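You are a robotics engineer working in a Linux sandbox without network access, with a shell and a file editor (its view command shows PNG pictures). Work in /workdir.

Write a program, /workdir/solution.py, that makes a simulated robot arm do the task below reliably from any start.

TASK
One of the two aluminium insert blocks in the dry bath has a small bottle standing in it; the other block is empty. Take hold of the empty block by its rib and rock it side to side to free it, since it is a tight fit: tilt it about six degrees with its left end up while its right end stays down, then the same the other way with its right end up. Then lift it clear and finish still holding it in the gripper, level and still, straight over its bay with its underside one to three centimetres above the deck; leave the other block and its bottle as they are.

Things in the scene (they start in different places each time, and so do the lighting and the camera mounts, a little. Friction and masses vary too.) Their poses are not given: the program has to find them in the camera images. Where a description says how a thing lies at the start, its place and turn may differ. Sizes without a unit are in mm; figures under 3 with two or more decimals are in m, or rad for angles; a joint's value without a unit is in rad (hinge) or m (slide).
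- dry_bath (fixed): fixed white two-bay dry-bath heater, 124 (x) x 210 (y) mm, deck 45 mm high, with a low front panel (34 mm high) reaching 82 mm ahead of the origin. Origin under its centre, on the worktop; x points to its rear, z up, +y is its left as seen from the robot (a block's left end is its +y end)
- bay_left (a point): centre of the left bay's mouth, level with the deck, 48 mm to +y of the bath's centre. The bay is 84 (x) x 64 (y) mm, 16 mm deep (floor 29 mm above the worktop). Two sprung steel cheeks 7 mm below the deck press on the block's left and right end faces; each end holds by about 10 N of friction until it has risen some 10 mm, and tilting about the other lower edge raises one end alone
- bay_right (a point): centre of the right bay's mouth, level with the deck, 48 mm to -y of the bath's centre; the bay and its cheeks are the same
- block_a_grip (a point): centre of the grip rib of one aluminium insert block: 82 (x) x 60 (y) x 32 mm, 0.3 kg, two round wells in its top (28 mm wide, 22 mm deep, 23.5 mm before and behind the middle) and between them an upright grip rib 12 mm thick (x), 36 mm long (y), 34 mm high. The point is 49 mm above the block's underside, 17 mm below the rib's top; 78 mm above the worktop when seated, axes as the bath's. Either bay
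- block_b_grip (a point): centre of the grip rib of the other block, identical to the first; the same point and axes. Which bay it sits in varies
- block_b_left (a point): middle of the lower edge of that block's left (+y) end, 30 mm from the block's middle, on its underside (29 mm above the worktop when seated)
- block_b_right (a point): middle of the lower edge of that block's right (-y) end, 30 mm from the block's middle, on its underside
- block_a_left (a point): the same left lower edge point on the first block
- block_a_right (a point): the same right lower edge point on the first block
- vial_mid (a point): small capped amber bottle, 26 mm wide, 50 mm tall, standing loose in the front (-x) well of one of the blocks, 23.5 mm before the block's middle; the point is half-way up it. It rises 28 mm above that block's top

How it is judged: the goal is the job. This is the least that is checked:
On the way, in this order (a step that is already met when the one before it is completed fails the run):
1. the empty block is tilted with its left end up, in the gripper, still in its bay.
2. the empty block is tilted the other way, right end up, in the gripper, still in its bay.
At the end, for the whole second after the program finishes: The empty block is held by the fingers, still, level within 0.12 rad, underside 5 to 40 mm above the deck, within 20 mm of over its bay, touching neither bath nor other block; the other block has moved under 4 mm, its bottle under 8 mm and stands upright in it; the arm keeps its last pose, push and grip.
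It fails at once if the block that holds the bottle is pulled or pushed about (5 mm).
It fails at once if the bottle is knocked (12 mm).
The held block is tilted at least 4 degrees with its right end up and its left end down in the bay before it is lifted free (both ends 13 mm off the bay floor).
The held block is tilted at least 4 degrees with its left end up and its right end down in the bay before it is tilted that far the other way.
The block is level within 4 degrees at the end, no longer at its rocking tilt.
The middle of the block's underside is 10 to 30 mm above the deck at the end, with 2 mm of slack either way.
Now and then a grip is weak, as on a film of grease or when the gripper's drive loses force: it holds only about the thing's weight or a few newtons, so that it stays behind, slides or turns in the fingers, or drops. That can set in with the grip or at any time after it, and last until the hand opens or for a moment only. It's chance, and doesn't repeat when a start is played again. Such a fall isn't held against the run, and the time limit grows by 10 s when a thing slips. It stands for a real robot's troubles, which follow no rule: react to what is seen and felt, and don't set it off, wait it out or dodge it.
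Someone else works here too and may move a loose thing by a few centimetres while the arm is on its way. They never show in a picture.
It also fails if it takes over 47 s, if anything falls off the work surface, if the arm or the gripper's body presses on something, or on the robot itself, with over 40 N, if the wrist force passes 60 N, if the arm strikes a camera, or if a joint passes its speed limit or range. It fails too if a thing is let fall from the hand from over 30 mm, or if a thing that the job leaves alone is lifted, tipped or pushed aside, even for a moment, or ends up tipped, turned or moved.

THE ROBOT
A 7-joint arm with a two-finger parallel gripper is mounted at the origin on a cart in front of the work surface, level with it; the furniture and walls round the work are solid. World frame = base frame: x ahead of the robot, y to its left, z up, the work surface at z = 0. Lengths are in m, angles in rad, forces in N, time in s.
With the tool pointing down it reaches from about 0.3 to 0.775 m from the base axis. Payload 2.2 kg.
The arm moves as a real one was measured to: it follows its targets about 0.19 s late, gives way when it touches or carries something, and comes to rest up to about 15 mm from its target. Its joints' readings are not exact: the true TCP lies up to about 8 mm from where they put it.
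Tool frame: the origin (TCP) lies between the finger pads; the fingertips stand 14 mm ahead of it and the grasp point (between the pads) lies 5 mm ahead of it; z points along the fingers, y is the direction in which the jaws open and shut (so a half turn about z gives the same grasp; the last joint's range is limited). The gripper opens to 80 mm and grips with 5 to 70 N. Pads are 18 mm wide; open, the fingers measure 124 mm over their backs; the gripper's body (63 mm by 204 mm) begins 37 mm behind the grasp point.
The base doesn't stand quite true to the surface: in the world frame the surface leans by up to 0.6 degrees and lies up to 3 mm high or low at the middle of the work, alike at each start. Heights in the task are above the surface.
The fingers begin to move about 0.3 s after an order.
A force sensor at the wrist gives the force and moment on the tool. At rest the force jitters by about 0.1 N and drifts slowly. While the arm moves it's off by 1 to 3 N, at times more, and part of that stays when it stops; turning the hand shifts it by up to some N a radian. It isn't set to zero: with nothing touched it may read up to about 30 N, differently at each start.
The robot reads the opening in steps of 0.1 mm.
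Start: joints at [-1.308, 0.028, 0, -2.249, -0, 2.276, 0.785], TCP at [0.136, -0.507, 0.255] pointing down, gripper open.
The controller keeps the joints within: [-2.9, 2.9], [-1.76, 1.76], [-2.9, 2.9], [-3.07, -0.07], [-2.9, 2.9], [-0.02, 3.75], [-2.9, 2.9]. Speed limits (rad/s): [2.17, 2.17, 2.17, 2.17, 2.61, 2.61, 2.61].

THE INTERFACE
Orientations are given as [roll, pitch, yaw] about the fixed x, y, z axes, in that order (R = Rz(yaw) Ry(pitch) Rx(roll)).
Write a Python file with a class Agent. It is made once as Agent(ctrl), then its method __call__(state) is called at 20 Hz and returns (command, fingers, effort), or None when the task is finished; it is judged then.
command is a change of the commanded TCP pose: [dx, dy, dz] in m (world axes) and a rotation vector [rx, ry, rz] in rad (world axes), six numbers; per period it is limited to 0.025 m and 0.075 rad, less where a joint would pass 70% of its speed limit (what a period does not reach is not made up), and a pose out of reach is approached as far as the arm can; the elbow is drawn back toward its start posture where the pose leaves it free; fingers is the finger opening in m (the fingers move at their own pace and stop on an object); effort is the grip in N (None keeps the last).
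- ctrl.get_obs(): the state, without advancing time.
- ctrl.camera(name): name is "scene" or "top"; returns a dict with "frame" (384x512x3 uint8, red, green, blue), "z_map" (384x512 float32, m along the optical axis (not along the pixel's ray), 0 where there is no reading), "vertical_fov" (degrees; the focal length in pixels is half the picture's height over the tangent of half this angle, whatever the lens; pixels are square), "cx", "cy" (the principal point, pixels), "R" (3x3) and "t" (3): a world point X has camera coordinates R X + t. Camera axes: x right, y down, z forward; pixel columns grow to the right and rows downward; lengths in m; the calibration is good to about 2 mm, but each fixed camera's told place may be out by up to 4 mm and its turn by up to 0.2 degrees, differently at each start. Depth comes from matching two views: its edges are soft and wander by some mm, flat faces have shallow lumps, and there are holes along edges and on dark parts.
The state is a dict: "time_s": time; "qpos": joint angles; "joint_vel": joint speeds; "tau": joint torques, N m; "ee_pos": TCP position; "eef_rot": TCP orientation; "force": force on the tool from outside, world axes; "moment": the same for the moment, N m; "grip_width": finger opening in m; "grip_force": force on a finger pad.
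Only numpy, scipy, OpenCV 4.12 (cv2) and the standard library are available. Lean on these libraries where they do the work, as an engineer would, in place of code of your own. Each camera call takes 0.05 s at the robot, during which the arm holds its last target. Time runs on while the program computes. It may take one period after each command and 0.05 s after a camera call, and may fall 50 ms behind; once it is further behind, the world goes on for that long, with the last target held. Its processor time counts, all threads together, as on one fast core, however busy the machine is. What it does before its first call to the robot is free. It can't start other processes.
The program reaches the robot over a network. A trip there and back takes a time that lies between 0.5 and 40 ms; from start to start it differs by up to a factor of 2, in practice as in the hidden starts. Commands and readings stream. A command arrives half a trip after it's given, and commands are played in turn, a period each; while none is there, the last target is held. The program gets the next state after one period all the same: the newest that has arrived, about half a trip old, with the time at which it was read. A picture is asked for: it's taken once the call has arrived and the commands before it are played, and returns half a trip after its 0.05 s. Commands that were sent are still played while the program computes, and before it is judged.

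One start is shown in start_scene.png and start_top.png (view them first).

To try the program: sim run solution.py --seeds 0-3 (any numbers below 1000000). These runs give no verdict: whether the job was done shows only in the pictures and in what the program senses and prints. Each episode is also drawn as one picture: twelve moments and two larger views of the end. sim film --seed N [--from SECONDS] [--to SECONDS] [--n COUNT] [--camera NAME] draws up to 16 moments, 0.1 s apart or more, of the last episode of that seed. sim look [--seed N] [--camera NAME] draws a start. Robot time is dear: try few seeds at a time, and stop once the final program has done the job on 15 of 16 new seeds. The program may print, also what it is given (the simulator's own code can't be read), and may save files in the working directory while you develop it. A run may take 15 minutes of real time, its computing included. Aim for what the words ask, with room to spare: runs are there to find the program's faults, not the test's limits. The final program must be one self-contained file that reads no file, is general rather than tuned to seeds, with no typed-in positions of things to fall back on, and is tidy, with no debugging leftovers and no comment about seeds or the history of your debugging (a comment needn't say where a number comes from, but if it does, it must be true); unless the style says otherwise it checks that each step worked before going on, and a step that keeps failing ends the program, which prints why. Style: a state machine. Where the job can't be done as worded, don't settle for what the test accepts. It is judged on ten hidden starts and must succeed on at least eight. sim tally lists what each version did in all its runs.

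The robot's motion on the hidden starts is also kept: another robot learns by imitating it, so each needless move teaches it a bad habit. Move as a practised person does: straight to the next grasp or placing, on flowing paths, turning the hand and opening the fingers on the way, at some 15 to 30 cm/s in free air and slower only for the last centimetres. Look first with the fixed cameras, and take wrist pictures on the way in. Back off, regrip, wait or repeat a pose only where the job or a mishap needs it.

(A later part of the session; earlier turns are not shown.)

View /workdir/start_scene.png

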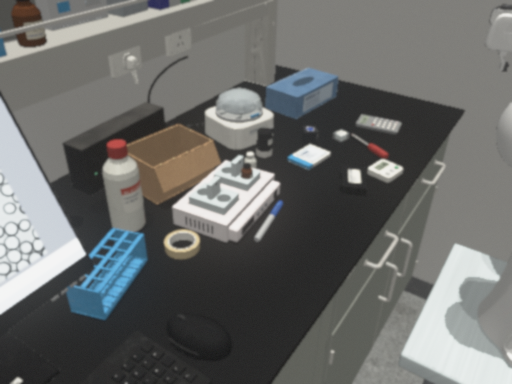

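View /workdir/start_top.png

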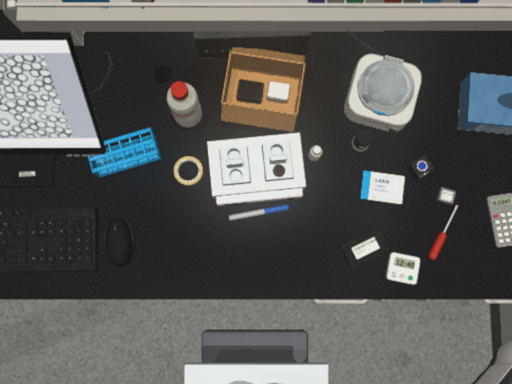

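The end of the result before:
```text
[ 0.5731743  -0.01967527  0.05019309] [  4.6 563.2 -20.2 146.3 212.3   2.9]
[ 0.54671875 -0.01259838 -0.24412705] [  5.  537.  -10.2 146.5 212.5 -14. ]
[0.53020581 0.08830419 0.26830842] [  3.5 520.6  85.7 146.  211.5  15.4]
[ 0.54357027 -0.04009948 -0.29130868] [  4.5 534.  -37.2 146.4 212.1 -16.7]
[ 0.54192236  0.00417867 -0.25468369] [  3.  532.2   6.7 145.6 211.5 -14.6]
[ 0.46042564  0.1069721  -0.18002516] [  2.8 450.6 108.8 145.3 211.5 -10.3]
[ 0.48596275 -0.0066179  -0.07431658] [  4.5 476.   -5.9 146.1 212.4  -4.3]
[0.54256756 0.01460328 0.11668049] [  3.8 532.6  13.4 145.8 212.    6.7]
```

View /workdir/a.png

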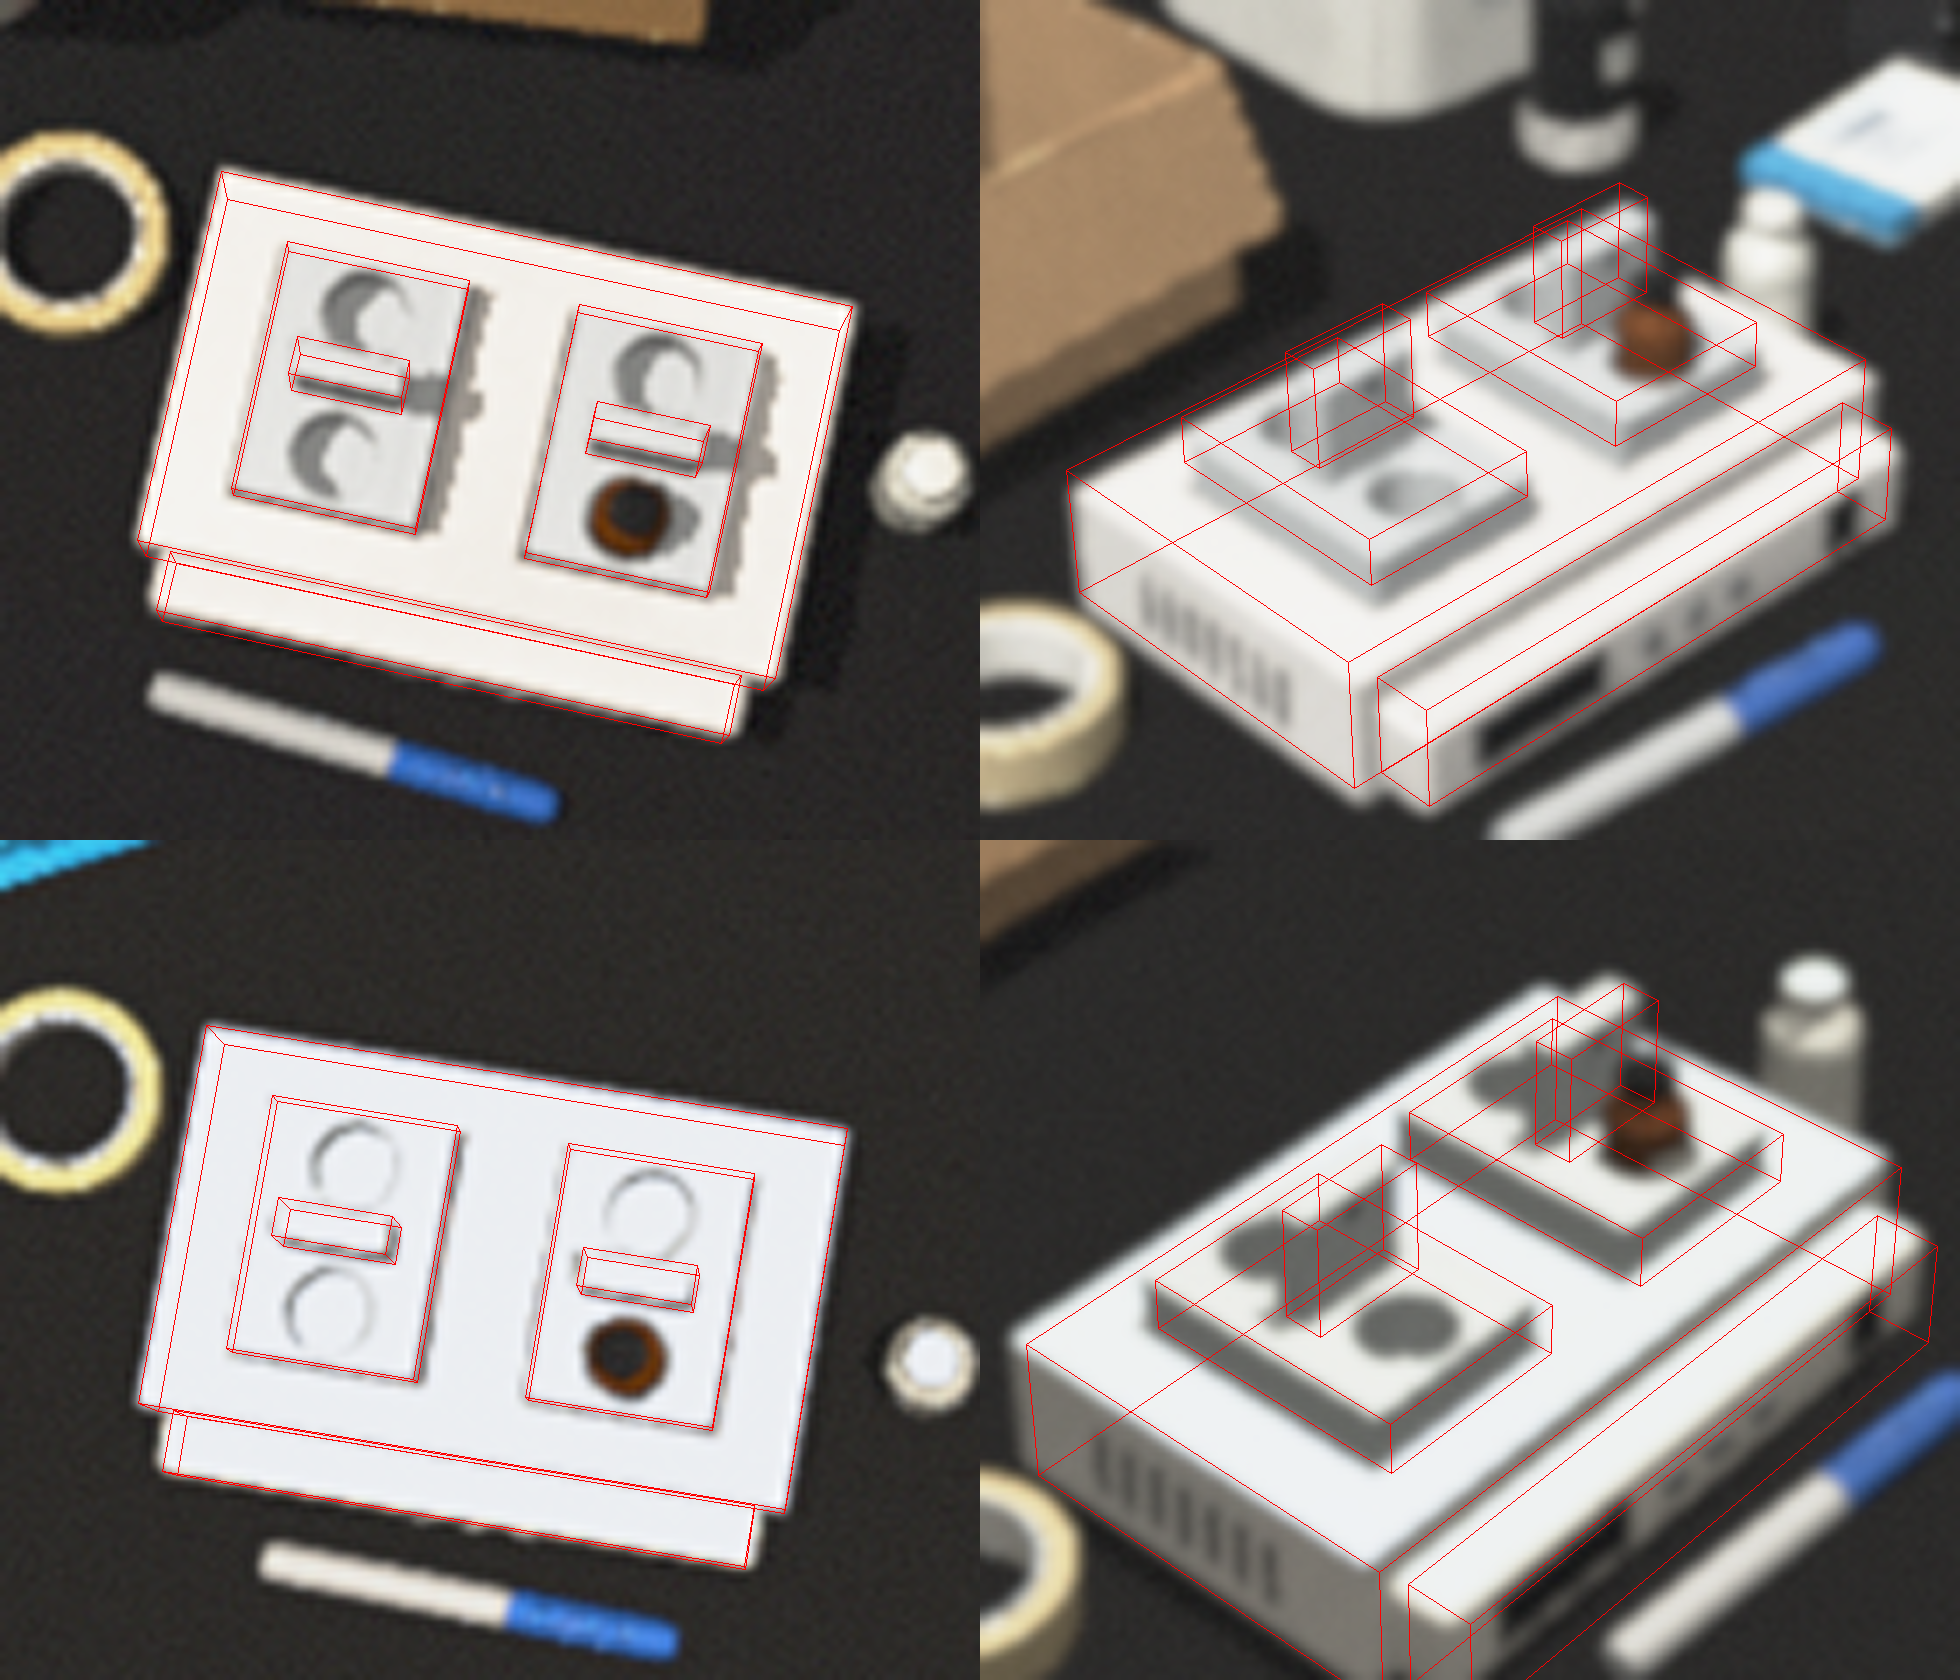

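```bash
cd /workdir; mkdir -p log; cat > ex.py <<'E'
import numpy as np, pickle, os, cv2
from scipy.spatial.transform import Rotation as Rot
def F(c): return 192/np.tan(np.radians(c['vertical_fov'])/2)
def proj(c,X):
    P=X@np.array(c['R']).T+c['t']; return P[...,:2]/P[...,2:]*F(c)+[c['cx'],c['cy']]
def onplane(c,uv,z):
    R=np.array(c['R']); o=-R.T@c['t']; d=np.c_[(uv-[c['cx'],c['cy']])/F(c),np.ones(len(uv))]@R
    return o+d*((z-o[2])/d[:,2])[:,None]
def W(p,X):
    c,s=np.cos(p[2]),np.sin(p[2]); return np.array(X)@np.array([[c,s,0],[-s,c,0],[0,0,1]])+[p[0],p[1],0]
def coarse(c):
    g=c['frame'].min(2)
    m=(g>130).astype('u1'); m=cv2.morphologyEx(m,cv2.MORPH_CLOSE,np.ones((3,3)));m=cv2.morphologyEx(m,cv2.MORPH_OPEN,np.ones((5,5)))
    best=None
    for k in cv2.findContours(m,cv2.RETR_EXTERNAL,cv2.CHAIN_APPROX_NONE)[0]:
        if len(k)<100: continue
        X=onplane(c,k[:,0].astype(float),.045)
        (x,y),(a,b),t=cv2.minAreaRect((X[:,:2]*1000).astype('f4'))
        if a>b: a,b,t=b,a,t+90
        t=(t+90)%180-90
        e=abs(a-144)+abs(b-210)
        if best is None or e<best[0]: best=(e,x,y,a,b,t)
    e,x,y,a,b,t=best; t=np.radians(t)
    return np.array([x/1e3+.01*np.cos(t),y/1e3+.01*np.sin(t),t])
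def mj(u): u=np.clip(u,0,1); return u**3*(10-15*u+6*u*u)
class Agent:
    def __init__(s,ctrl):
        s.c=ctrl; s.L=[]; s.pics=[]; s.g=s.run(); s.st=ctrl.get_obs()
        s.pc=s.st['ee_pos'].copy(); s.Rc=Rot.from_euler('xyz',s.st['eef_rot']); s.op=np.zeros(3); s.orr=np.zeros(3); s.H=[]; s.w=.08; s.tag=''
    def pic(s,n='scene'):
        c=s.c.camera(n); s.pics.append((s.tag,n,c,s.st)); return c
    def step(s,p,R,ki=0):
        s.H.append((p,R)); pl,Rl=s.H[max(0,len(s.H)-5)]
        s.op+=ki*.05*(pl-s.st['ee_pos']); s.orr+=ki*.05*(Rl*Rot.from_euler('xyz',s.st['eef_rot']).inv()).as_rotvec()
        dp=p+s.op-s.pc; dr=(Rot.from_rotvec(s.orr)*R*s.Rc.inv()).as_rotvec()
        dp*=min(1,.025/(np.linalg.norm(dp)+1e-9)); dr*=min(1,.075/(np.linalg.norm(dr)+1e-9))
        s.pc=s.pc+dp; s.Rc=Rot.from_rotvec(dr)*s.Rc
        s.L.append(dict(s.st,tag=s.tag,ref=p,Rref=R.as_rotvec(),pc=s.pc,Rc=s.Rc.as_rotvec()))
        return np.r_[dp,dr],s.w,70
    def run(s):
        s.tag='look'; c=s.pic('top'); s.pic(); b=s.b=coarse(c)
        v=[c['frame'][tuple(proj(c,W(b,[-.0235,y,.085])).round().astype(int)[::-1])].mean() for y in(.048,-.048)]
        y=s.y=.048 if v[0]>v[1] else -.048
        g=W(b,[0,y,.084]); Rg=Rot.from_euler('xyz',[np.pi,0,b[2]-np.pi/2]); p0=s.pc.copy(); R0=s.Rc
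        up=g+[0,0,.05]; s.tag='go'; s.w=.045
        for i in range(1,71):
            u=mj(i/70); yield s.step(p0+(up-p0)*u,Rot.from_rotvec((Rg*R0.inv()).as_rotvec()*u)*R0)
        s.tag='hover'
        for i in range(10): yield s.step(up,Rg)
        for i in range(15): yield s.step(up,Rg,2)
        s.pic(); s.pic('top'); s.tag='down'
        for i in range(1,36): yield s.step(up+(g-up)*mj(i/20),Rg,2)
        s.pic(); s.tag='close'; s.w=0
        for i in range(25): yield s.step(g,Rg)
        s.pic(); g=s.st['ee_pos'].copy(); Rg=Rot.from_euler('xyz',s.st['eef_rot'])
        ax=np.array([np.cos(b[2]),np.sin(b[2]),0]); ay=np.cross([0,0,1],ax)
        def pose(a):
            piv=g-[0,0,.055]-np.sign(a)*.03*ay; r=Rot.from_rotvec(ax*a); return piv+r.apply(g-piv),r*Rg
        A=np.radians(6)
        for tag,a0,a1 in(('left',0,A),('back',A,0),('right',0,-A)):
            s.tag=tag
            for i in range(1,51):
                yield s.step(*pose(a0+(a1-a0)*mj(i/30)),2)
            s.pic()
        s.tag='lift'; p1,R1=pose(-A)
        for i in range(1,91):
            yield s.step(p1+(g+[0,0,.036]-p1)*mj(i/60),Rot.from_rotvec(-ax*A*(1-mj(i/30)))*Rg,2)
        s.pic(); s.pic('top')
        pickle.dump(dict(L=s.L,pics=s.pics,b=b,y=y),open('/workdir/log/ex_%.0f_%.0f.pkl'%(b[0]*1e3,b[1]*1e3),'wb'))
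    def __call__(s,st):
        s.st=st; return next(s.g,None)
E
sim run ex.py --seeds 2; ls log pics
cat > sh.py <<'E'
import sys,pickle,numpy as np
from scipy.spatial.transform import Rotation as Rot
d=pickle.load(open(sys.argv[1],'rb')); L=d['L']; b=d['b']; B=Rot.from_euler('z',b[2]); n=int(sys.argv[2])
k=[i for i,l in enumerate(L) if l['tag']=='close'][0]; z=L[k]; R0=Rot.from_euler('xyz',z['eef_rot'])
f=lambda v,p=1:' '.join('%6.*f'%(p,x) for x in B.inv().apply(v))
print('pos | rot | cmd-pos | cmd-rot | F | M')
for l in L[::n]:
    R=Rot.from_euler('xyz',l['eef_rot'])
    print('%5.2f %-6s'%(l['time_s'],l['tag'][:6]),f((l['ee_pos']-z['ee_pos'])*1e3),'|',f((R*R0.inv()).as_rotvec(degrees=True)),'|',f((l['pc']-l['ee_pos'])*1e3),'|',f((Rot.from_rotvec(l['Rc'])*R.inv()).as_rotvec(degrees=True)),'|',f(l['force']-z['force']),'|',f(l['moment']-z['moment'],2),'| %.1f %.0f'%(l['grip_width']*1e3,l['grip_force']))
print(L[-1]['qpos'])
E
python sh.py log/ex_*.pkl 3
```

```text
seed 2: ran (21.75 s, 0.06 s of it while the program computed)
  peaks (forces smoothed over 0.04 s; joint_speed as a share of its limit): {'wrist_N': 8.55, 'joint_speed': 0.46}
seed 2 drawn, picture: /workdir/pics/film_9_2.png
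1 run
log:
ex_547_-13.pkl

pics:
film_9_2.png
pos | rot | cmd-pos | cmd-rot | F | M
 0.00 go     -280.2 -627.9  175.3 |   -0.1   -0.1   29.1 |    0.0    0.0   -0.0 |    0.0    0.0   -0.0 |    0.6    1.0    0.2 |   0.14   0.08  -0.04 | 80.5 0
 0.26 go     -280.2 -627.9  175.3 |   -0.1   -0.1   29.1 |    0.5    1.1   -0.2 |   -0.0   -0.0   -0.0 |    0.7    0.9    0.2 |   0.15   0.08  -0.04 | 80.5 0
 0.41 go     -280.1 -627.8  175.3 |   -0.1   -0.1   29.1 |    2.3    5.3   -1.0 |   -0.0    0.0   -0.3 |    0.4    1.0    0.0 |   0.16   0.08  -0.04 | 80.5 0
 0.56 go     -278.9 -627.1  175.3 |   -0.1   -0.2   29.3 |    5.2   13.8   -2.8 |   -0.0    0.0   -0.8 |    0.6    1.0    0.6 |   0.12   0.08  -0.04 | 70.5 0
 0.71 go     -275.8 -623.4  173.4 |    0.2   -0.1   29.3 |    8.8   25.2   -3.8 |   -0.2   -0.1   -1.6 |    0.6    0.9    1.3 |   0.11   0.11  -0.03 | 55.7 0
 0.86 go     -269.7 -613.3  168.9 |    0.8    0.1   28.9 |   12.3   37.0   -3.6 |   -0.8   -0.4   -2.2 |    1.4    0.4    0.3 |   0.07   0.10  -0.03 | 45.7 0
 1.01 go     -260.2 -596.6  164.4 |    1.1    0.2   28.1 |   15.4   48.5   -4.5 |   -1.1   -0.6   -2.7 |    0.2    0.6    1.1 |   0.07   0.08  -0.03 | 45.1 0
 1.16 go     -247.8 -572.7  159.4 |    1.2    0.4   27.1 |   18.3   59.2   -6.2 |   -1.1   -0.8   -3.4 |   -0.2   -0.6    0.7 |   0.06   0.06  -0.03 | 44.9 0
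 1.31 go     -232.9 -541.8  153.3 |    1.1    0.7   25.9 |   21.1   68.4   -7.9 |   -1.0   -1.1   -4.0 |    0.9   -1.2   -0.6 |   0.06   0.04  -0.04 | 44.9 0
 1.46 go     -215.3 -504.1  146.2 |    1.1    0.9   24.4 |   23.3   75.1   -9.4 |   -0.9   -1.2   -4.5 |    1.0    1.3   -2.1 |   0.08   0.02  -0.03 | 44.9 0
 1.61 go     -195.9 -460.4  138.2 |    1.0    0.9   22.6 |   25.0   79.3  -10.7 |   -0.9   -1.2   -4.9 |    1.1    0.6    0.2 |   0.07   0.03  -0.04 | 44.9 0
 1.76 go     -175.4 -412.4  129.7 |    0.9    1.0   20.5 |   26.7   81.1  -11.8 |   -0.8   -1.2   -5.2 |    2.0   -1.2   -0.3 |   0.08   0.00  -0.03 | 44.9 0
 1.91 go     -154.9 -361.8  121.0 |    0.6    1.0   18.3 |   28.4   80.8  -12.9 |   -0.6   -1.2   -5.3 |   -0.1   -0.9    1.7 |   0.09  -0.05  -0.03 | 44.9 0
 2.06 go     -136.1 -310.5  114.6 |    0.1    0.9   16.0 |   31.4   78.8  -16.1 |   -0.0   -1.0   -5.3 |    1.6   -0.9   -1.2 |   0.08   0.00  -0.02 | 44.9 0
 2.21 go     -118.7 -259.2  108.1 |   -0.3    0.5   13.5 |   34.8   74.5  -18.7 |    0.3   -0.6   -5.0 |    0.2    2.3   -0.4 |   0.08   0.00  -0.03 | 44.9 0
 2.36 go     -103.2 -210.1  100.0 |   -0.3    0.2   11.0 |   38.4   68.5  -18.9 |    0.3   -0.4   -4.5 |   -0.2    1.4   -0.0 |   0.11   0.03  -0.02 | 44.9 0
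 2.51 go      -86.0 -166.1   93.0 |   -0.5    0.2    8.7 |   38.3   62.8  -19.3 |    0.5   -0.3   -4.0 |    0.8    0.3    0.9 |   0.11   0.00  -0.03 | 44.9 0
 2.66 go      -68.5 -126.2   86.2 |   -0.5    0.1    6.7 |   35.2   55.5  -18.9 |    0.4   -0.2   -3.5 |   -0.9    0.3   -1.1 |   0.08  -0.00  -0.03 | 44.9 0
 2.81 go      -52.2  -89.4   79.3 |   -0.1   -0.0    5.0 |   30.4   44.7  -17.1 |    0.1   -0.1   -3.0 |   -1.0   -0.0   -1.7 |   0.09  -0.00  -0.04 | 44.9 0
 2.96 go      -38.0  -58.9   72.4 |    0.3   -0.2    3.5 |   25.0   33.8  -13.9 |   -0.3    0.1   -2.4 |    0.3   -0.3    0.5 |   0.08  -0.02  -0.02 | 44.9 0
 3.11 go      -26.4  -35.3   65.9 |    0.7   -0.4    2.3 |   19.2   23.3  -10.0 |   -0.7    0.2   -1.8 |    0.5    1.0    0.0 |   0.05  -0.01  -0.02 | 44.9 0
 3.26 go      -17.6  -18.1   60.6 |    1.0   -0.5    1.4 |   13.6   13.6   -6.1 |   -1.0    0.4   -1.3 |    0.0   -0.4   -0.7 |   0.03   0.01   0.00 | 44.9 0
 3.41 go      -11.4   -7.3   56.9 |    1.2   -0.6    0.9 |    8.7    5.7   -3.0 |   -1.2    0.4   -0.9 |    0.0    0.4    0.4 |   0.02  -0.00  -0.04 | 44.9 0
 3.56 go       -7.5   -2.1   54.7 |    1.1   -0.7    0.7 |    5.0    1.0   -0.8 |   -1.1    0.6   -0.7 |    0.5    0.5    0.0 |   0.02   0.02  -0.02 | 44.9 0
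 3.71 hover    -5.5   -1.1   53.6 |    0.8   -0.8    0.7 |    3.0   -0.0    0.2 |   -0.8    0.7   -0.7 |    0.2   -0.2    0.3 |   0.01   0.00  -0.02 | 44.9 0
 3.86 hover    -4.6   -1.8   53.2 |    0.5   -0.9    0.7 |    2.1    0.7    0.6 |   -0.5    0.8   -0.7 |    0.1   -0.2    0.8 |   0.01   0.02  -0.03 | 44.9 0
 4.01 hover    -4.1   -2.4   52.7 |    0.2   -0.9    0.7 |    1.7    1.3    1.1 |   -0.2    0.8   -0.7 |    0.4    0.2    0.1 |   0.00   0.03  -0.02 | 44.9 0
 4.16 hover    -4.0   -2.4   52.3 |    0.1   -0.9    0.5 |    1.8    1.5    1.9 |   -0.2    1.0   -0.6 |   -0.2   -0.1    0.5 |   0.02   0.04  -0.02 | 44.9 0
 4.31 hover    -3.7   -2.0   52.0 |    0.1   -0.9    0.2 |    2.0    1.4    2.7 |   -0.2    1.2   -0.5 |    0.2   -0.1    0.4 |   0.01   0.03  -0.03 | 44.9 0
 4.46 hover    -3.4   -1.5   52.2 |    0.0   -0.7   -0.1 |    2.0    1.2    3.0 |   -0.1    1.2   -0.2 |    0.1    0.2    0.4 |   0.01   0.03  -0.03 | 44.9 0
 4.61 hover    -2.9   -1.1   52.7 |   -0.1   -0.6   -0.4 |    1.7    0.8    2.9 |   -0.0    1.2    0.2 |    0.4   -0.3    0.6 |   0.01   0.02  -0.02 | 44.9 0
 4.76 hover    -2.5   -0.8   53.1 |   -0.1   -0.4   -0.5 |    1.4    0.4    2.7 |    0.0    1.1    0.5 |    0.4    0.0    0.3 |   0.01  -0.00  -0.01 | 44.9 0
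 5.03 down     -2.1   -0.7   53.3 |   -0.1   -0.2   -0.4 |    0.9    0.2    2.2 |    0.0    1.0    0.5 |    0.3   -0.1    0.1 |   0.02   0.02  -0.03 | 44.9 0
 5.17 down     -2.0   -0.7   53.2 |   -0.1   -0.2   -0.4 |    0.7    0.1   -2.3 |    0.1    1.0    0.6 |    0.3   -0.1    0.1 |   0.03   0.02  -0.02 | 44.9 0
 5.33 down     -2.1   -1.2   52.7 |   -0.1   -0.1   -0.3 |    0.6    0.6  -12.7 |    0.1    0.9    0.6 |    0.4    0.1    0.3 |   0.02  -0.00  -0.03 | 44.9 0
 5.47 down     -3.3   -1.9   48.8 |   -0.3    0.2   -0.2 |    2.0    1.4  -24.1 |    0.4    0.5    0.5 |    0.3   -0.4    0.5 |   0.03  -0.02  -0.03 | 44.9 0
 5.62 down     -6.2   -2.7   38.5 |   -0.6    1.0   -0.1 |    5.7    2.6  -28.6 |    0.8   -0.5    0.5 |   -0.2    0.1    0.9 |   0.02   0.01  -0.01 | 44.9 0
 5.78 down     -6.8   -2.4   23.6 |   -0.5    1.1   -0.1 |    7.6    2.7  -23.2 |    0.8   -0.9    0.5 |    0.5   -0.5    1.1 |   0.04  -0.01  -0.01 | 44.9 0
 5.92 down     -6.8   -2.2    8.7 |   -0.3    0.9   -0.1 |    8.9    2.9  -10.9 |    0.7   -1.1    0.5 |   -0.2   -1.2    0.1 |   0.02  -0.01  -0.02 | 44.9 0
 6.08 down     -5.5   -1.9   -0.1 |   -0.2    0.8   -0.0 |    8.7    2.9   -1.4 |    0.6   -1.2    0.4 |   -0.5   -0.2    0.3 |   0.02  -0.01  -0.02 | 44.9 0
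 6.22 down     -3.4   -1.4   -1.9 |   -0.1    0.5    0.0 |    7.1    2.6    2.0 |    0.6   -1.2    0.4 |    0.1   -0.1    0.0 |   0.01  -0.01  -0.03 | 44.9 0
 6.38 down     -1.5   -0.7   -0.7 |   -0.1    0.2    0.0 |    5.0    1.8    2.2 |    0.6   -1.1    0.4 |    0.1    0.1    0.0 |   0.02   0.00  -0.02 | 44.9 0
 6.53 down     -0.4   -0.1   -0.0 |   -0.0    0.1    0.0 |    3.4    1.0    2.8 |    0.5   -1.0    0.4 |    0.2   -0.4   -0.0 |   0.02   0.01  -0.01 | 44.9 0
 6.67 down     -0.1    0.0    0.0 |   -0.0    0.0    0.0 |    2.4    0.5    3.9 |    0.5   -0.9    0.4 |   -0.1   -0.2   -0.0 |   0.01  -0.01  -0.03 | 44.9 0
 6.88 close     0.1   -0.0   -0.1 |    0.0   -0.0   -0.0 |    2.2    0.6    4.0 |    0.5   -0.9    0.4 |    0.2   -0.1    0.2 |   0.02   0.02  -0.04 | 44.9 0
 7.03 close     0.1   -0.1   -0.1 |    0.0   -0.0   -0.0 |    2.2    0.6    4.1 |    0.5   -0.9    0.4 |    0.0   -0.1    0.1 |   0.02   0.00  -0.02 | 44.9 0
 7.18 close     0.1   -0.1   -0.2 |    0.0   -0.0   -0.0 |    2.2    0.6    4.1 |    0.5   -0.9    0.4 |    0.0   -0.1    0.2 |   0.01   0.00  -0.03 | 39.6 0
 7.33 close     0.1   -0.1   -0.3 |    0.0   -0.0   -0.0 |    2.2    0.6    4.2 |    0.5   -0.9    0.4 |   -0.1   -0.1    0.1 |   0.02   0.01  -0.01 | 25.1 0
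 7.48 close    -0.7    0.1   -0.2 |    0.0    0.0   -0.1 |    3.0    0.4    4.1 |    0.5   -1.0    0.4 |    0.3   -0.9   -3.3 |  -0.26  -0.18  -0.16 | 11.6 70
 7.63 close    -0.7    0.1   -0.3 |    0.0    0.0   -0.2 |    3.0    0.5    4.2 |    0.5   -1.0    0.5 |   -1.8   -0.6    1.3 |  -0.08   0.37  -0.11 | 11.6 70
 7.78 close    -0.7    0.1   -0.3 |    0.0    0.0   -0.2 |    3.0    0.5    4.2 |    0.5   -1.0    0.5 |   -1.8   -0.5    1.3 |  -0.07   0.34  -0.09 | 11.6 70
 7.93 close    -0.7    0.1   -0.3 |    0.0    0.0   -0.2 |    3.0    0.5    4.2 |    0.5   -1.0    0.5 |   -1.6   -0.5    1.3 |  -0.06   0.32  -0.09 | 11.6 70
 8.14 left     -0.7    0.1   -0.3 |    0.0    0.1   -0.2 |    4.4    1.4    0.9 |    0.6   -0.8    0.4 |   -1.5   -0.4    1.2 |  -0.03   0.30  -0.08 | 11.6 70
 8.29 left     -0.7    0.1   -0.3 |    0.0    0.1   -0.2 |    4.1    0.9    1.9 |    0.7   -0.9    0.5 |   -2.0   -0.7    2.7 |  -0.14   0.38  -0.05 | 11.6 70
 8.44 left     -0.7    0.0   -0.3 |    0.1    0.1   -0.2 |    4.1    0.4    2.1 |    1.2   -0.9    0.5 |   -1.9   -0.9    2.6 |  -0.16   0.40  -0.07 | 11.6 70
 8.59 left     -0.7    0.0   -0.3 |    0.3    0.2   -0.2 |    4.1   -0.4    2.6 |    1.8   -1.0    0.5 |   -1.9   -1.0    2.1 |  -0.33   0.34  -0.10 | 11.6 70
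 8.74 left     -0.5   -0.1   -0.1 |    0.8    0.3   -0.2 |    3.9   -1.6    3.1 |    2.5   -1.2    0.5 |   -2.9   -1.3    2.8 |  -0.57   0.58  -0.13 | 11.6 70
 8.89 left     -0.3   -0.6    0.3 |    1.5    0.5   -0.3 |    3.6   -2.6    3.4 |    3.2   -1.5    0.6 |   -4.5   -0.9    3.4 |  -0.53   0.87  -0.15 | 11.6 70
 9.04 left     -0.2   -1.5    0.9 |    2.6    0.6   -0.3 |    3.3   -3.2    3.4 |    3.3   -1.7    0.6 |   -4.7   -0.8    3.8 |  -0.53   0.93  -0.15 | 11.6 70
 9.19 left     -0.2   -2.7    1.6 |    3.9    0.5   -0.2 |    3.2   -3.3    3.1 |    2.9   -1.8    0.6 |   -4.2   -0.2    3.1 |  -0.48   0.94  -0.16 | 11.6 70
 9.34 left     -0.3   -3.7    2.2 |    5.1    0.4   -0.2 |    3.2   -3.1    2.7 |    2.1   -1.9    0.6 |   -4.2    0.2    4.0 |  -0.41   0.97  -0.13 | 11.6 70
 9.49 left     -0.4   -4.4    2.6 |    6.0    0.3   -0.2 |    3.2   -2.9    2.4 |    1.4   -1.9    0.5 |   -4.1    0.0    3.3 |  -0.38   0.96  -0.13 | 11.6 70
 9.64 left     -0.5   -4.8    2.7 |    6.4    0.2   -0.2 |    3.2   -2.9    2.2 |    0.9   -1.8    0.5 |   -3.8    0.1    3.2 |  -0.36   0.93  -0.14 | 11.6 70
 9.79 left     -0.5   -4.8    2.8 |    6.4    0.2   -0.2 |    3.1   -3.1    2.1 |    0.7   -1.8    0.5 |   -3.8    0.2    3.1 |  -0.35   0.91  -0.16 | 11.6 70
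 9.94 left     -0.5   -4.9    2.8 |    6.4    0.1   -0.2 |    3.1   -3.4    2.0 |    0.6   -1.8    0.5 |   -4.0    0.2    3.6 |  -0.32   0.95  -0.11 | 11.6 70
10.09 left     -0.5   -4.9    2.8 |    6.4    0.1   -0.2 |    3.1   -3.7    2.0 |    0.5   -1.8    0.5 |   -3.8    0.6    3.3 |  -0.28   0.91  -0.13 | 11.6 70
10.24 left     -0.5   -4.9    2.8 |    6.4    0.1   -0.2 |    3.0   -3.9    1.9 |    0.3   -1.8    0.5 |   -3.8    0.6    3.3 |  -0.26   0.90  -0.13 | 11.6 70
10.39 left     -0.5   -4.9    2.8 |    6.4    0.1   -0.2 |    3.0   -4.2    1.8 |    0.2   -1.8    0.5 |   -3.7    0.7    3.3 |  -0.28   0.90  -0.13 | 11.6 70
10.54 left     -0.5   -4.9    2.8 |    6.4    0.1   -0.2 |    3.0   -4.5    1.8 |    0.1   -1.8    0.5 |   -3.7    0.7    3.2 |  -0.25   0.89  -0.15 | 11.6 70
10.75 back     -0.6   -4.9    2.8 |    6.4    0.1   -0.2 |    2.9   -4.8    1.7 |   -0.1   -1.8    0.5 |   -3.5    0.8    3.1 |  -0.25   0.87  -0.13 | 11.6 70
10.90 back     -0.6   -4.9    2.8 |    6.4    0.1   -0.2 |    2.9   -4.7    1.5 |   -0.5   -1.8    0.5 |   -3.5    1.1    3.4 |  -0.15   0.86  -0.15 | 11.6 70
11.05 back     -0.6   -4.9    2.8 |    6.3    0.1   -0.1 |    2.9   -4.3    1.2 |   -1.2   -1.8    0.4 |   -3.6    1.1    3.6 |  -0.10   0.90  -0.17 | 11.6 70
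11.20 back     -0.6   -4.8    2.8 |    6.1   -0.0    0.0 |    2.9   -3.6    0.6 |   -2.1   -1.7    0.3 |   -3.8    1.0    4.1 |   0.02   0.98  -0.23 | 11.6 70
11.35 back     -0.8   -4.5    2.6 |    5.6   -0.1    0.0 |    3.1   -2.9    0.1 |   -3.0   -1.6    0.2 |   -1.8    1.3    2.7 |   0.23   0.48  -0.27 | 11.6 70
11.50 back     -1.0   -3.6    2.2 |    4.5   -0.3    0.1 |    3.4   -2.6   -0.3 |   -3.3   -1.2    0.1 |    0.2    1.9    0.3 |   0.39   0.07  -0.26 | 11.6 70
11.65 back     -1.4   -2.6    1.9 |    3.1   -0.7    0.1 |    3.9   -2.6   -0.6 |   -3.2   -0.7    0.0 |    1.2    1.7   -1.5 |   0.42  -0.16  -0.24 | 11.6 70
11.80 back     -1.6   -1.6    1.4 |    1.9   -1.0    0.0 |    4.4   -2.8   -0.8 |   -2.8   -0.2   -0.0 |    0.6    1.6   -0.6 |   0.40  -0.08  -0.21 | 11.6 70
11.95 back     -1.6   -0.8    0.9 |    1.0   -1.2   -0.0 |    4.7   -3.2   -0.8 |   -2.4    0.4   -0.0 |   -0.0    1.2    0.7 |   0.32   0.19  -0.21 | 11.6 70
12.10 back     -1.6   -0.4    0.6 |    0.4   -1.2   -0.1 |    5.0   -3.5   -0.8 |   -1.9    0.9    0.0 |    0.0    1.3   -0.2 |   0.36   0.15  -0.20 | 11.6 70
12.25 back     -1.5   -0.3    0.4 |    0.1   -0.9   -0.1 |    5.1   -3.5   -0.8 |   -1.7    0.9    0.0 |   -0.1    1.2   -0.4 |   0.34   0.14  -0.20 | 11.6 70
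12.40 back     -1.2   -0.2    0.2 |   -0.0   -0.6   -0.1 |    5.0   -3.5   -0.8 |   -1.5    0.8    0.0 |   -0.5    1.4    0.2 |   0.37   0.15  -0.19 | 11.6 70
12.55 back     -1.0   -0.2    0.1 |   -0.1   -0.3   -0.1 |    4.9   -3.4   -0.8 |   -1.4    0.7    0.0 |   -0.3    0.9   -0.4 |   0.36   0.15  -0.19 | 11.6 70
12.70 back     -0.8   -0.2   -0.0 |   -0.2   -0.2   -0.1 |    4.8   -3.4   -0.7 |   -1.3    0.6   -0.0 |   -0.6    0.8    0.6 |   0.34   0.19  -0.18 | 11.6 70
12.85 back     -0.8   -0.2   -0.1 |   -0.2   -0.1   -0.1 |    4.7   -3.3   -0.7 |   -1.2    0.5   -0.0 |   -0.9    1.1    0.9 |   0.33   0.22  -0.18 | 11.6 70
13.00 back     -0.7   -0.2   -0.1 |   -0.2   -0.0   -0.1 |    4.7   -3.3   -0.7 |   -1.1    0.5   -0.0 |   -0.8    0.8    0.3 |   0.33   0.22  -0.19 | 11.6 70
13.15 right    -0.7   -0.2   -0.1 |   -0.2   -0.0   -0.1 |    4.7   -3.2   -0.8 |   -1.1    0.5   -0.1 |   -0.8    0.9    0.5 |   0.33   0.22  -0.18 | 11.6 70
13.37 right    -0.7   -0.2   -0.1 |   -0.2   -0.0   -0.1 |    4.7   -3.0   -0.7 |   -1.1    0.5   -0.1 |   -1.0    0.8    0.5 |   0.33   0.23  -0.18 | 11.6 70
13.52 right    -0.7   -0.2   -0.1 |   -0.2    0.0   -0.1 |    4.7   -2.6   -0.6 |   -1.4    0.5   -0.1 |   -0.9    0.8    0.5 |   0.32   0.20  -0.18 | 11.6 70
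13.67 right    -0.7   -0.2   -0.1 |   -0.3    0.1   -0.1 |    4.7   -1.7   -0.2 |   -2.1    0.5   -0.1 |   -0.8    0.8    0.3 |   0.33   0.16  -0.16 | 11.6 70
13.82 right    -0.7   -0.1   -0.1 |   -0.5    0.2   -0.2 |    4.7   -0.6    0.3 |   -3.0    0.3   -0.0 |   -0.8    0.4    0.0 |   0.41   0.14  -0.15 | 11.6 70
13.97 right    -0.6    0.6    0.2 |   -1.3    0.2   -0.2 |    4.6    0.3    0.7 |   -3.5    0.3   -0.0 |   -0.8    0.4    0.2 |   0.36   0.08  -0.15 | 11.6 70
14.12 right    -0.5    1.5    0.7 |   -2.4    0.2   -0.2 |    4.5    0.8    0.8 |   -3.6    0.2   -0.0 |   -0.1    0.2   -0.1 |   0.31   0.05  -0.17 | 11.6 70
14.27 right    -0.5    2.5    1.2 |   -3.6    0.2   -0.2 |    4.4    1.1    0.9 |   -3.4    0.2   -0.0 |   -0.7   -0.1   -0.2 |   0.27   0.02  -0.15 | 11.6 70
14.42 right    -0.4    3.4    1.7 |   -4.8    0.2   -0.2 |    4.2    1.2    0.8 |   -2.9    0.1    0.0 |   -0.2   -0.7   -0.0 |   0.22   0.04  -0.16 | 11.6 70
14.57 right    -0.4    4.1    2.0 |   -5.6    0.2   -0.2 |    4.1    1.2    0.6 |   -2.3    0.1    0.0 |   -0.8   -0.7    0.2 |   0.18   0.04  -0.17 | 11.6 70
14.72 right    -0.4    4.5    2.2 |   -6.1    0.2   -0.2 |    4.0    1.3    0.6 |   -1.8    0.1    0.0 |   -0.4   -1.0    0.2 |   0.14   0.08  -0.15 | 11.6 70
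14.87 right    -0.4    4.6    2.2 |   -6.3    0.1   -0.2 |    3.9    1.5    0.6 |   -1.5    0.1    0.1 |   -0.4   -1.1   -0.1 |   0.15   0.08  -0.15 | 11.6 70
15.02 right    -0.4    4.6    2.3 |   -6.3    0.1   -0.2 |    3.8    1.9    0.7 |   -1.4    0.1    0.1 |   -0.6   -1.2   -0.1 |   0.16   0.10  -0.17 | 11.6 70
15.17 right    -0.4    4.6    2.3 |   -6.3    0.1   -0.2 |    3.7    2.3    0.8 |   -1.3    0.1    0.1 |   -0.6   -1.1   -0.0 |   0.16   0.08  -0.16 | 11.6 70
15.32 right    -0.4    4.6    2.3 |   -6.3    0.1   -0.2 |    3.6    2.7    0.9 |   -1.2    0.0    0.1 |   -0.5   -1.2   -0.0 |   0.11   0.07  -0.16 | 11.6 70
15.47 right    -0.4    4.7    2.3 |   -6.3    0.1   -0.2 |    3.5    3.1    1.0 |   -1.2    0.0    0.1 |   -0.6   -1.3    0.1 |   0.11   0.11  -0.14 | 11.6 70
15.62 right    -0.4    4.7    2.3 |   -6.3    0.1   -0.2 |    3.4    3.4    1.1 |   -1.1    0.0    0.1 |   -0.6   -1.4    0.2 |   0.07   0.09  -0.17 | 11.6 70
15.82 lift     -0.4    4.7    2.3 |   -6.3    0.1   -0.2 |    3.3    3.8    1.2 |   -1.0   -0.0    0.1 |   -0.5   -1.4    0.2 |   0.05   0.07  -0.16 | 11.6 70
15.97 lift     -0.4    4.7    2.3 |   -6.3    0.1   -0.2 |    3.3    4.2    1.4 |   -0.7   -0.0    0.1 |   -0.6   -1.5    0.1 |   0.05   0.09  -0.16 | 11.6 70
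16.12 lift     -0.4    4.7    2.3 |   -6.3    0.1   -0.2 |    3.2    4.5    2.0 |   -0.1   -0.1    0.2 |   -0.6   -1.4    0.1 |   0.07   0.09  -0.16 | 11.6 70
16.27 lift     -0.4    4.7    2.3 |   -6.3    0.1   -0.2 |    3.1    4.7    3.1 |    1.0   -0.1    0.2 |   -0.7   -1.6    0.2 |   0.06   0.09  -0.16 | 11.6 70
16.43 lift     -0.4    4.7    2.3 |   -6.3    0.1   -0.2 |    3.0    4.8    4.8 |    2.4   -0.1    0.2 |   -0.5   -1.7    0.4 |  -0.04   0.07  -0.15 | 11.6 70
16.57 lift     -0.3    4.6    2.2 |   -5.8    0.3   -0.5 |    2.8    4.8    7.3 |    3.7   -0.3    0.5 |   -0.4   -2.6    0.7 |  -0.39   0.04  -0.05 | 11.6 70
16.73 lift      0.1    3.9    2.3 |   -4.7    0.7   -0.5 |    2.2    5.5   10.7 |    4.2   -0.9    0.7 |   -1.1   -3.2   -1.0 |  -0.50   0.13  -0.08 | 11.6 70
16.88 lift      0.6    3.0    2.3 |   -3.3    1.2   -0.5 |    1.4    6.5   14.9 |    4.0   -1.7    0.8 |   -2.1   -3.7   -1.6 |  -0.69   0.44  -0.09 | 11.6 70
17.02 lift      0.8    2.1    2.8 |   -1.9    1.4   -0.5 |    0.8    7.5   19.7 |    3.5   -2.3    0.8 |   -1.1   -3.3   -3.9 |  -0.83   0.37  -0.09 | 11.6 70
17.18 lift      0.7    1.3    3.7 |   -0.8    1.3   -0.4 |    0.5    8.5   24.8 |    2.8   -2.6    0.8 |   -1.4   -4.0   -6.6 |  -0.81   0.20  -0.08 | 11.6 70
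17.32 lift      0.5    0.9    5.4 |   -0.2    1.0   -0.4 |    0.3    9.1   29.6 |    2.2   -2.6    0.8 |   -0.7   -3.3   -7.2 |  -0.88   0.14  -0.10 | 11.6 70
17.48 lift      0.6    1.0   10.3 |    0.1    0.7   -0.3 |   -0.2    9.1   30.9 |    2.0   -2.5    0.8 |   -2.5   -2.2   -5.2 |  -0.07   0.83  -0.25 | 11.6 70
17.62 lift      0.8    2.6   19.2 |    0.4    0.1   -0.2 |   -0.8    7.0   26.7 |    1.5   -2.0    0.8 |   -0.1   -1.6   -2.1 |  -0.10   0.04  -0.01 | 11.6 70
17.77 lift      4.0    8.8   31.6 |    1.0   -1.1    0.2 |   -5.1   -1.1   16.1 |    0.7   -0.6    0.3 |   -0.1   -0.2   -2.8 |   0.04   0.01  -0.01 | 11.6 70
17.93 lift      4.9   10.4   38.4 |    1.2   -1.6    0.3 |   -7.7   -5.7    8.8 |    0.1    0.4    0.1 |    0.1   -0.4   -1.9 |  -0.03   0.01  -0.02 | 11.6 70
18.07 lift      3.0    9.7   38.7 |    1.2   -1.5    0.3 |   -7.1   -8.0    7.6 |   -0.2    0.8   -0.1 |    0.1    0.2   -1.7 |  -0.01   0.06  -0.01 | 11.6 70
18.23 lift      1.0    7.8   36.8 |    1.1   -1.3    0.2 |   -5.8   -8.7    9.1 |   -0.4    1.0   -0.1 |    0.7    0.1   -2.3 |  -0.01   0.05  -0.02 | 11.6 70
18.38 lift     -0.3    5.0   35.5 |    0.9   -0.9   -0.0 |   -4.7   -7.6   10.5 |   -0.5    0.9    0.0 |    0.3   -0.1   -2.1 |  -0.00   0.04  -0.01 | 11.6 70
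18.52 lift     -1.1    2.5   34.9 |    0.7   -0.5   -0.2 |   -3.8   -6.2   11.4 |   -0.5    0.7    0.2 |    0.2    0.5   -3.2 |  -0.01   0.03  -0.03 | 11.6 70
18.68 lift     -1.8    1.1   34.9 |    0.5   -0.2   -0.3 |   -2.8   -5.2   11.7 |   -0.5    0.5    0.3 |    0.3   -0.2   -2.3 |  -0.01  -0.01  -0.02 | 11.6 70
18.82 lift     -2.3    0.4   35.2 |    0.5   -0.0   -0.4 |   -1.9   -4.6   11.6 |   -0.6    0.4    0.4 |    0.3    0.3   -2.4 |  -0.00   0.01  -0.01 | 11.6 70
18.98 lift     -2.6    0.1   35.5 |    0.4    0.1   -0.4 |   -1.1   -4.3   11.4 |   -0.7    0.3    0.5 |    0.2    0.3   -2.6 |  -0.00  -0.00  -0.04 | 11.6 70
19.12 lift     -2.7   -0.1   35.6 |    0.4    0.1   -0.4 |   -0.4   -4.1   11.3 |   -0.8    0.2    0.6 |    0.2    0.0   -2.4 |   0.01  -0.02  -0.04 | 11.6 70
19.27 lift     -2.7   -0.2   35.6 |    0.4    0.1   -0.4 |    0.3   -3.9   11.3 |   -0.9    0.2    0.7 |    0.1   -0.0   -2.4 |   0.00   0.00  -0.02 | 11.6 70
19.43 lift     -2.8   -0.3   35.6 |    0.4    0.2   -0.4 |    0.9   -3.7   11.4 |   -1.0    0.1    0.7 |    0.1    0.1   -2.5 |  -0.00   0.01  -0.03 | 11.6 70
19.57 lift     -2.7   -0.5   35.6 |    0.3    0.1   -0.3 |    1.5   -3.4   11.4 |   -1.1    0.1    0.7 |    0.1    0.1   -2.6 |   0.01  -0.00  -0.03 | 11.6 70
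19.73 lift     -2.6   -0.7   35.6 |    0.3    0.1   -0.2 |    2.0   -3.0   11.4 |   -1.1    0.1    0.6 |    0.1   -0.2   -2.4 |   0.01  -0.00  -0.01 | 11.6 70
19.88 lift     -2.3   -0.8   36.0 |    0.2    0.1   -0.1 |    2.1   -2.7   11.1 |   -1.1    0.1    0.5 |   -0.0    0.1   -2.5 |   0.01   0.01  -0.03 | 11.6 70
20.02 lift     -1.8   -0.8   36.4 |    0.1    0.1   -0.1 |    2.1   -2.4   10.5 |   -1.1    0.1    0.4 |    0.1    0.1   -2.3 |   0.01  -0.01  -0.02 | 11.6 70
20.18 lift     -1.5   -0.7   36.7 |    0.1    0.1   -0.0 |    2.0   -2.2    9.9 |   -1.1    0.1    0.3 |    0.1    0.0   -2.6 |   0.02  -0.00  -0.02 | 11.6 70
[ 5.90039355e-02  3.72953304e-01  1.40907771e-03 -2.18327295e+00
  5.14266950e-03  2.55416090e+00  2.65575349e+00]
```

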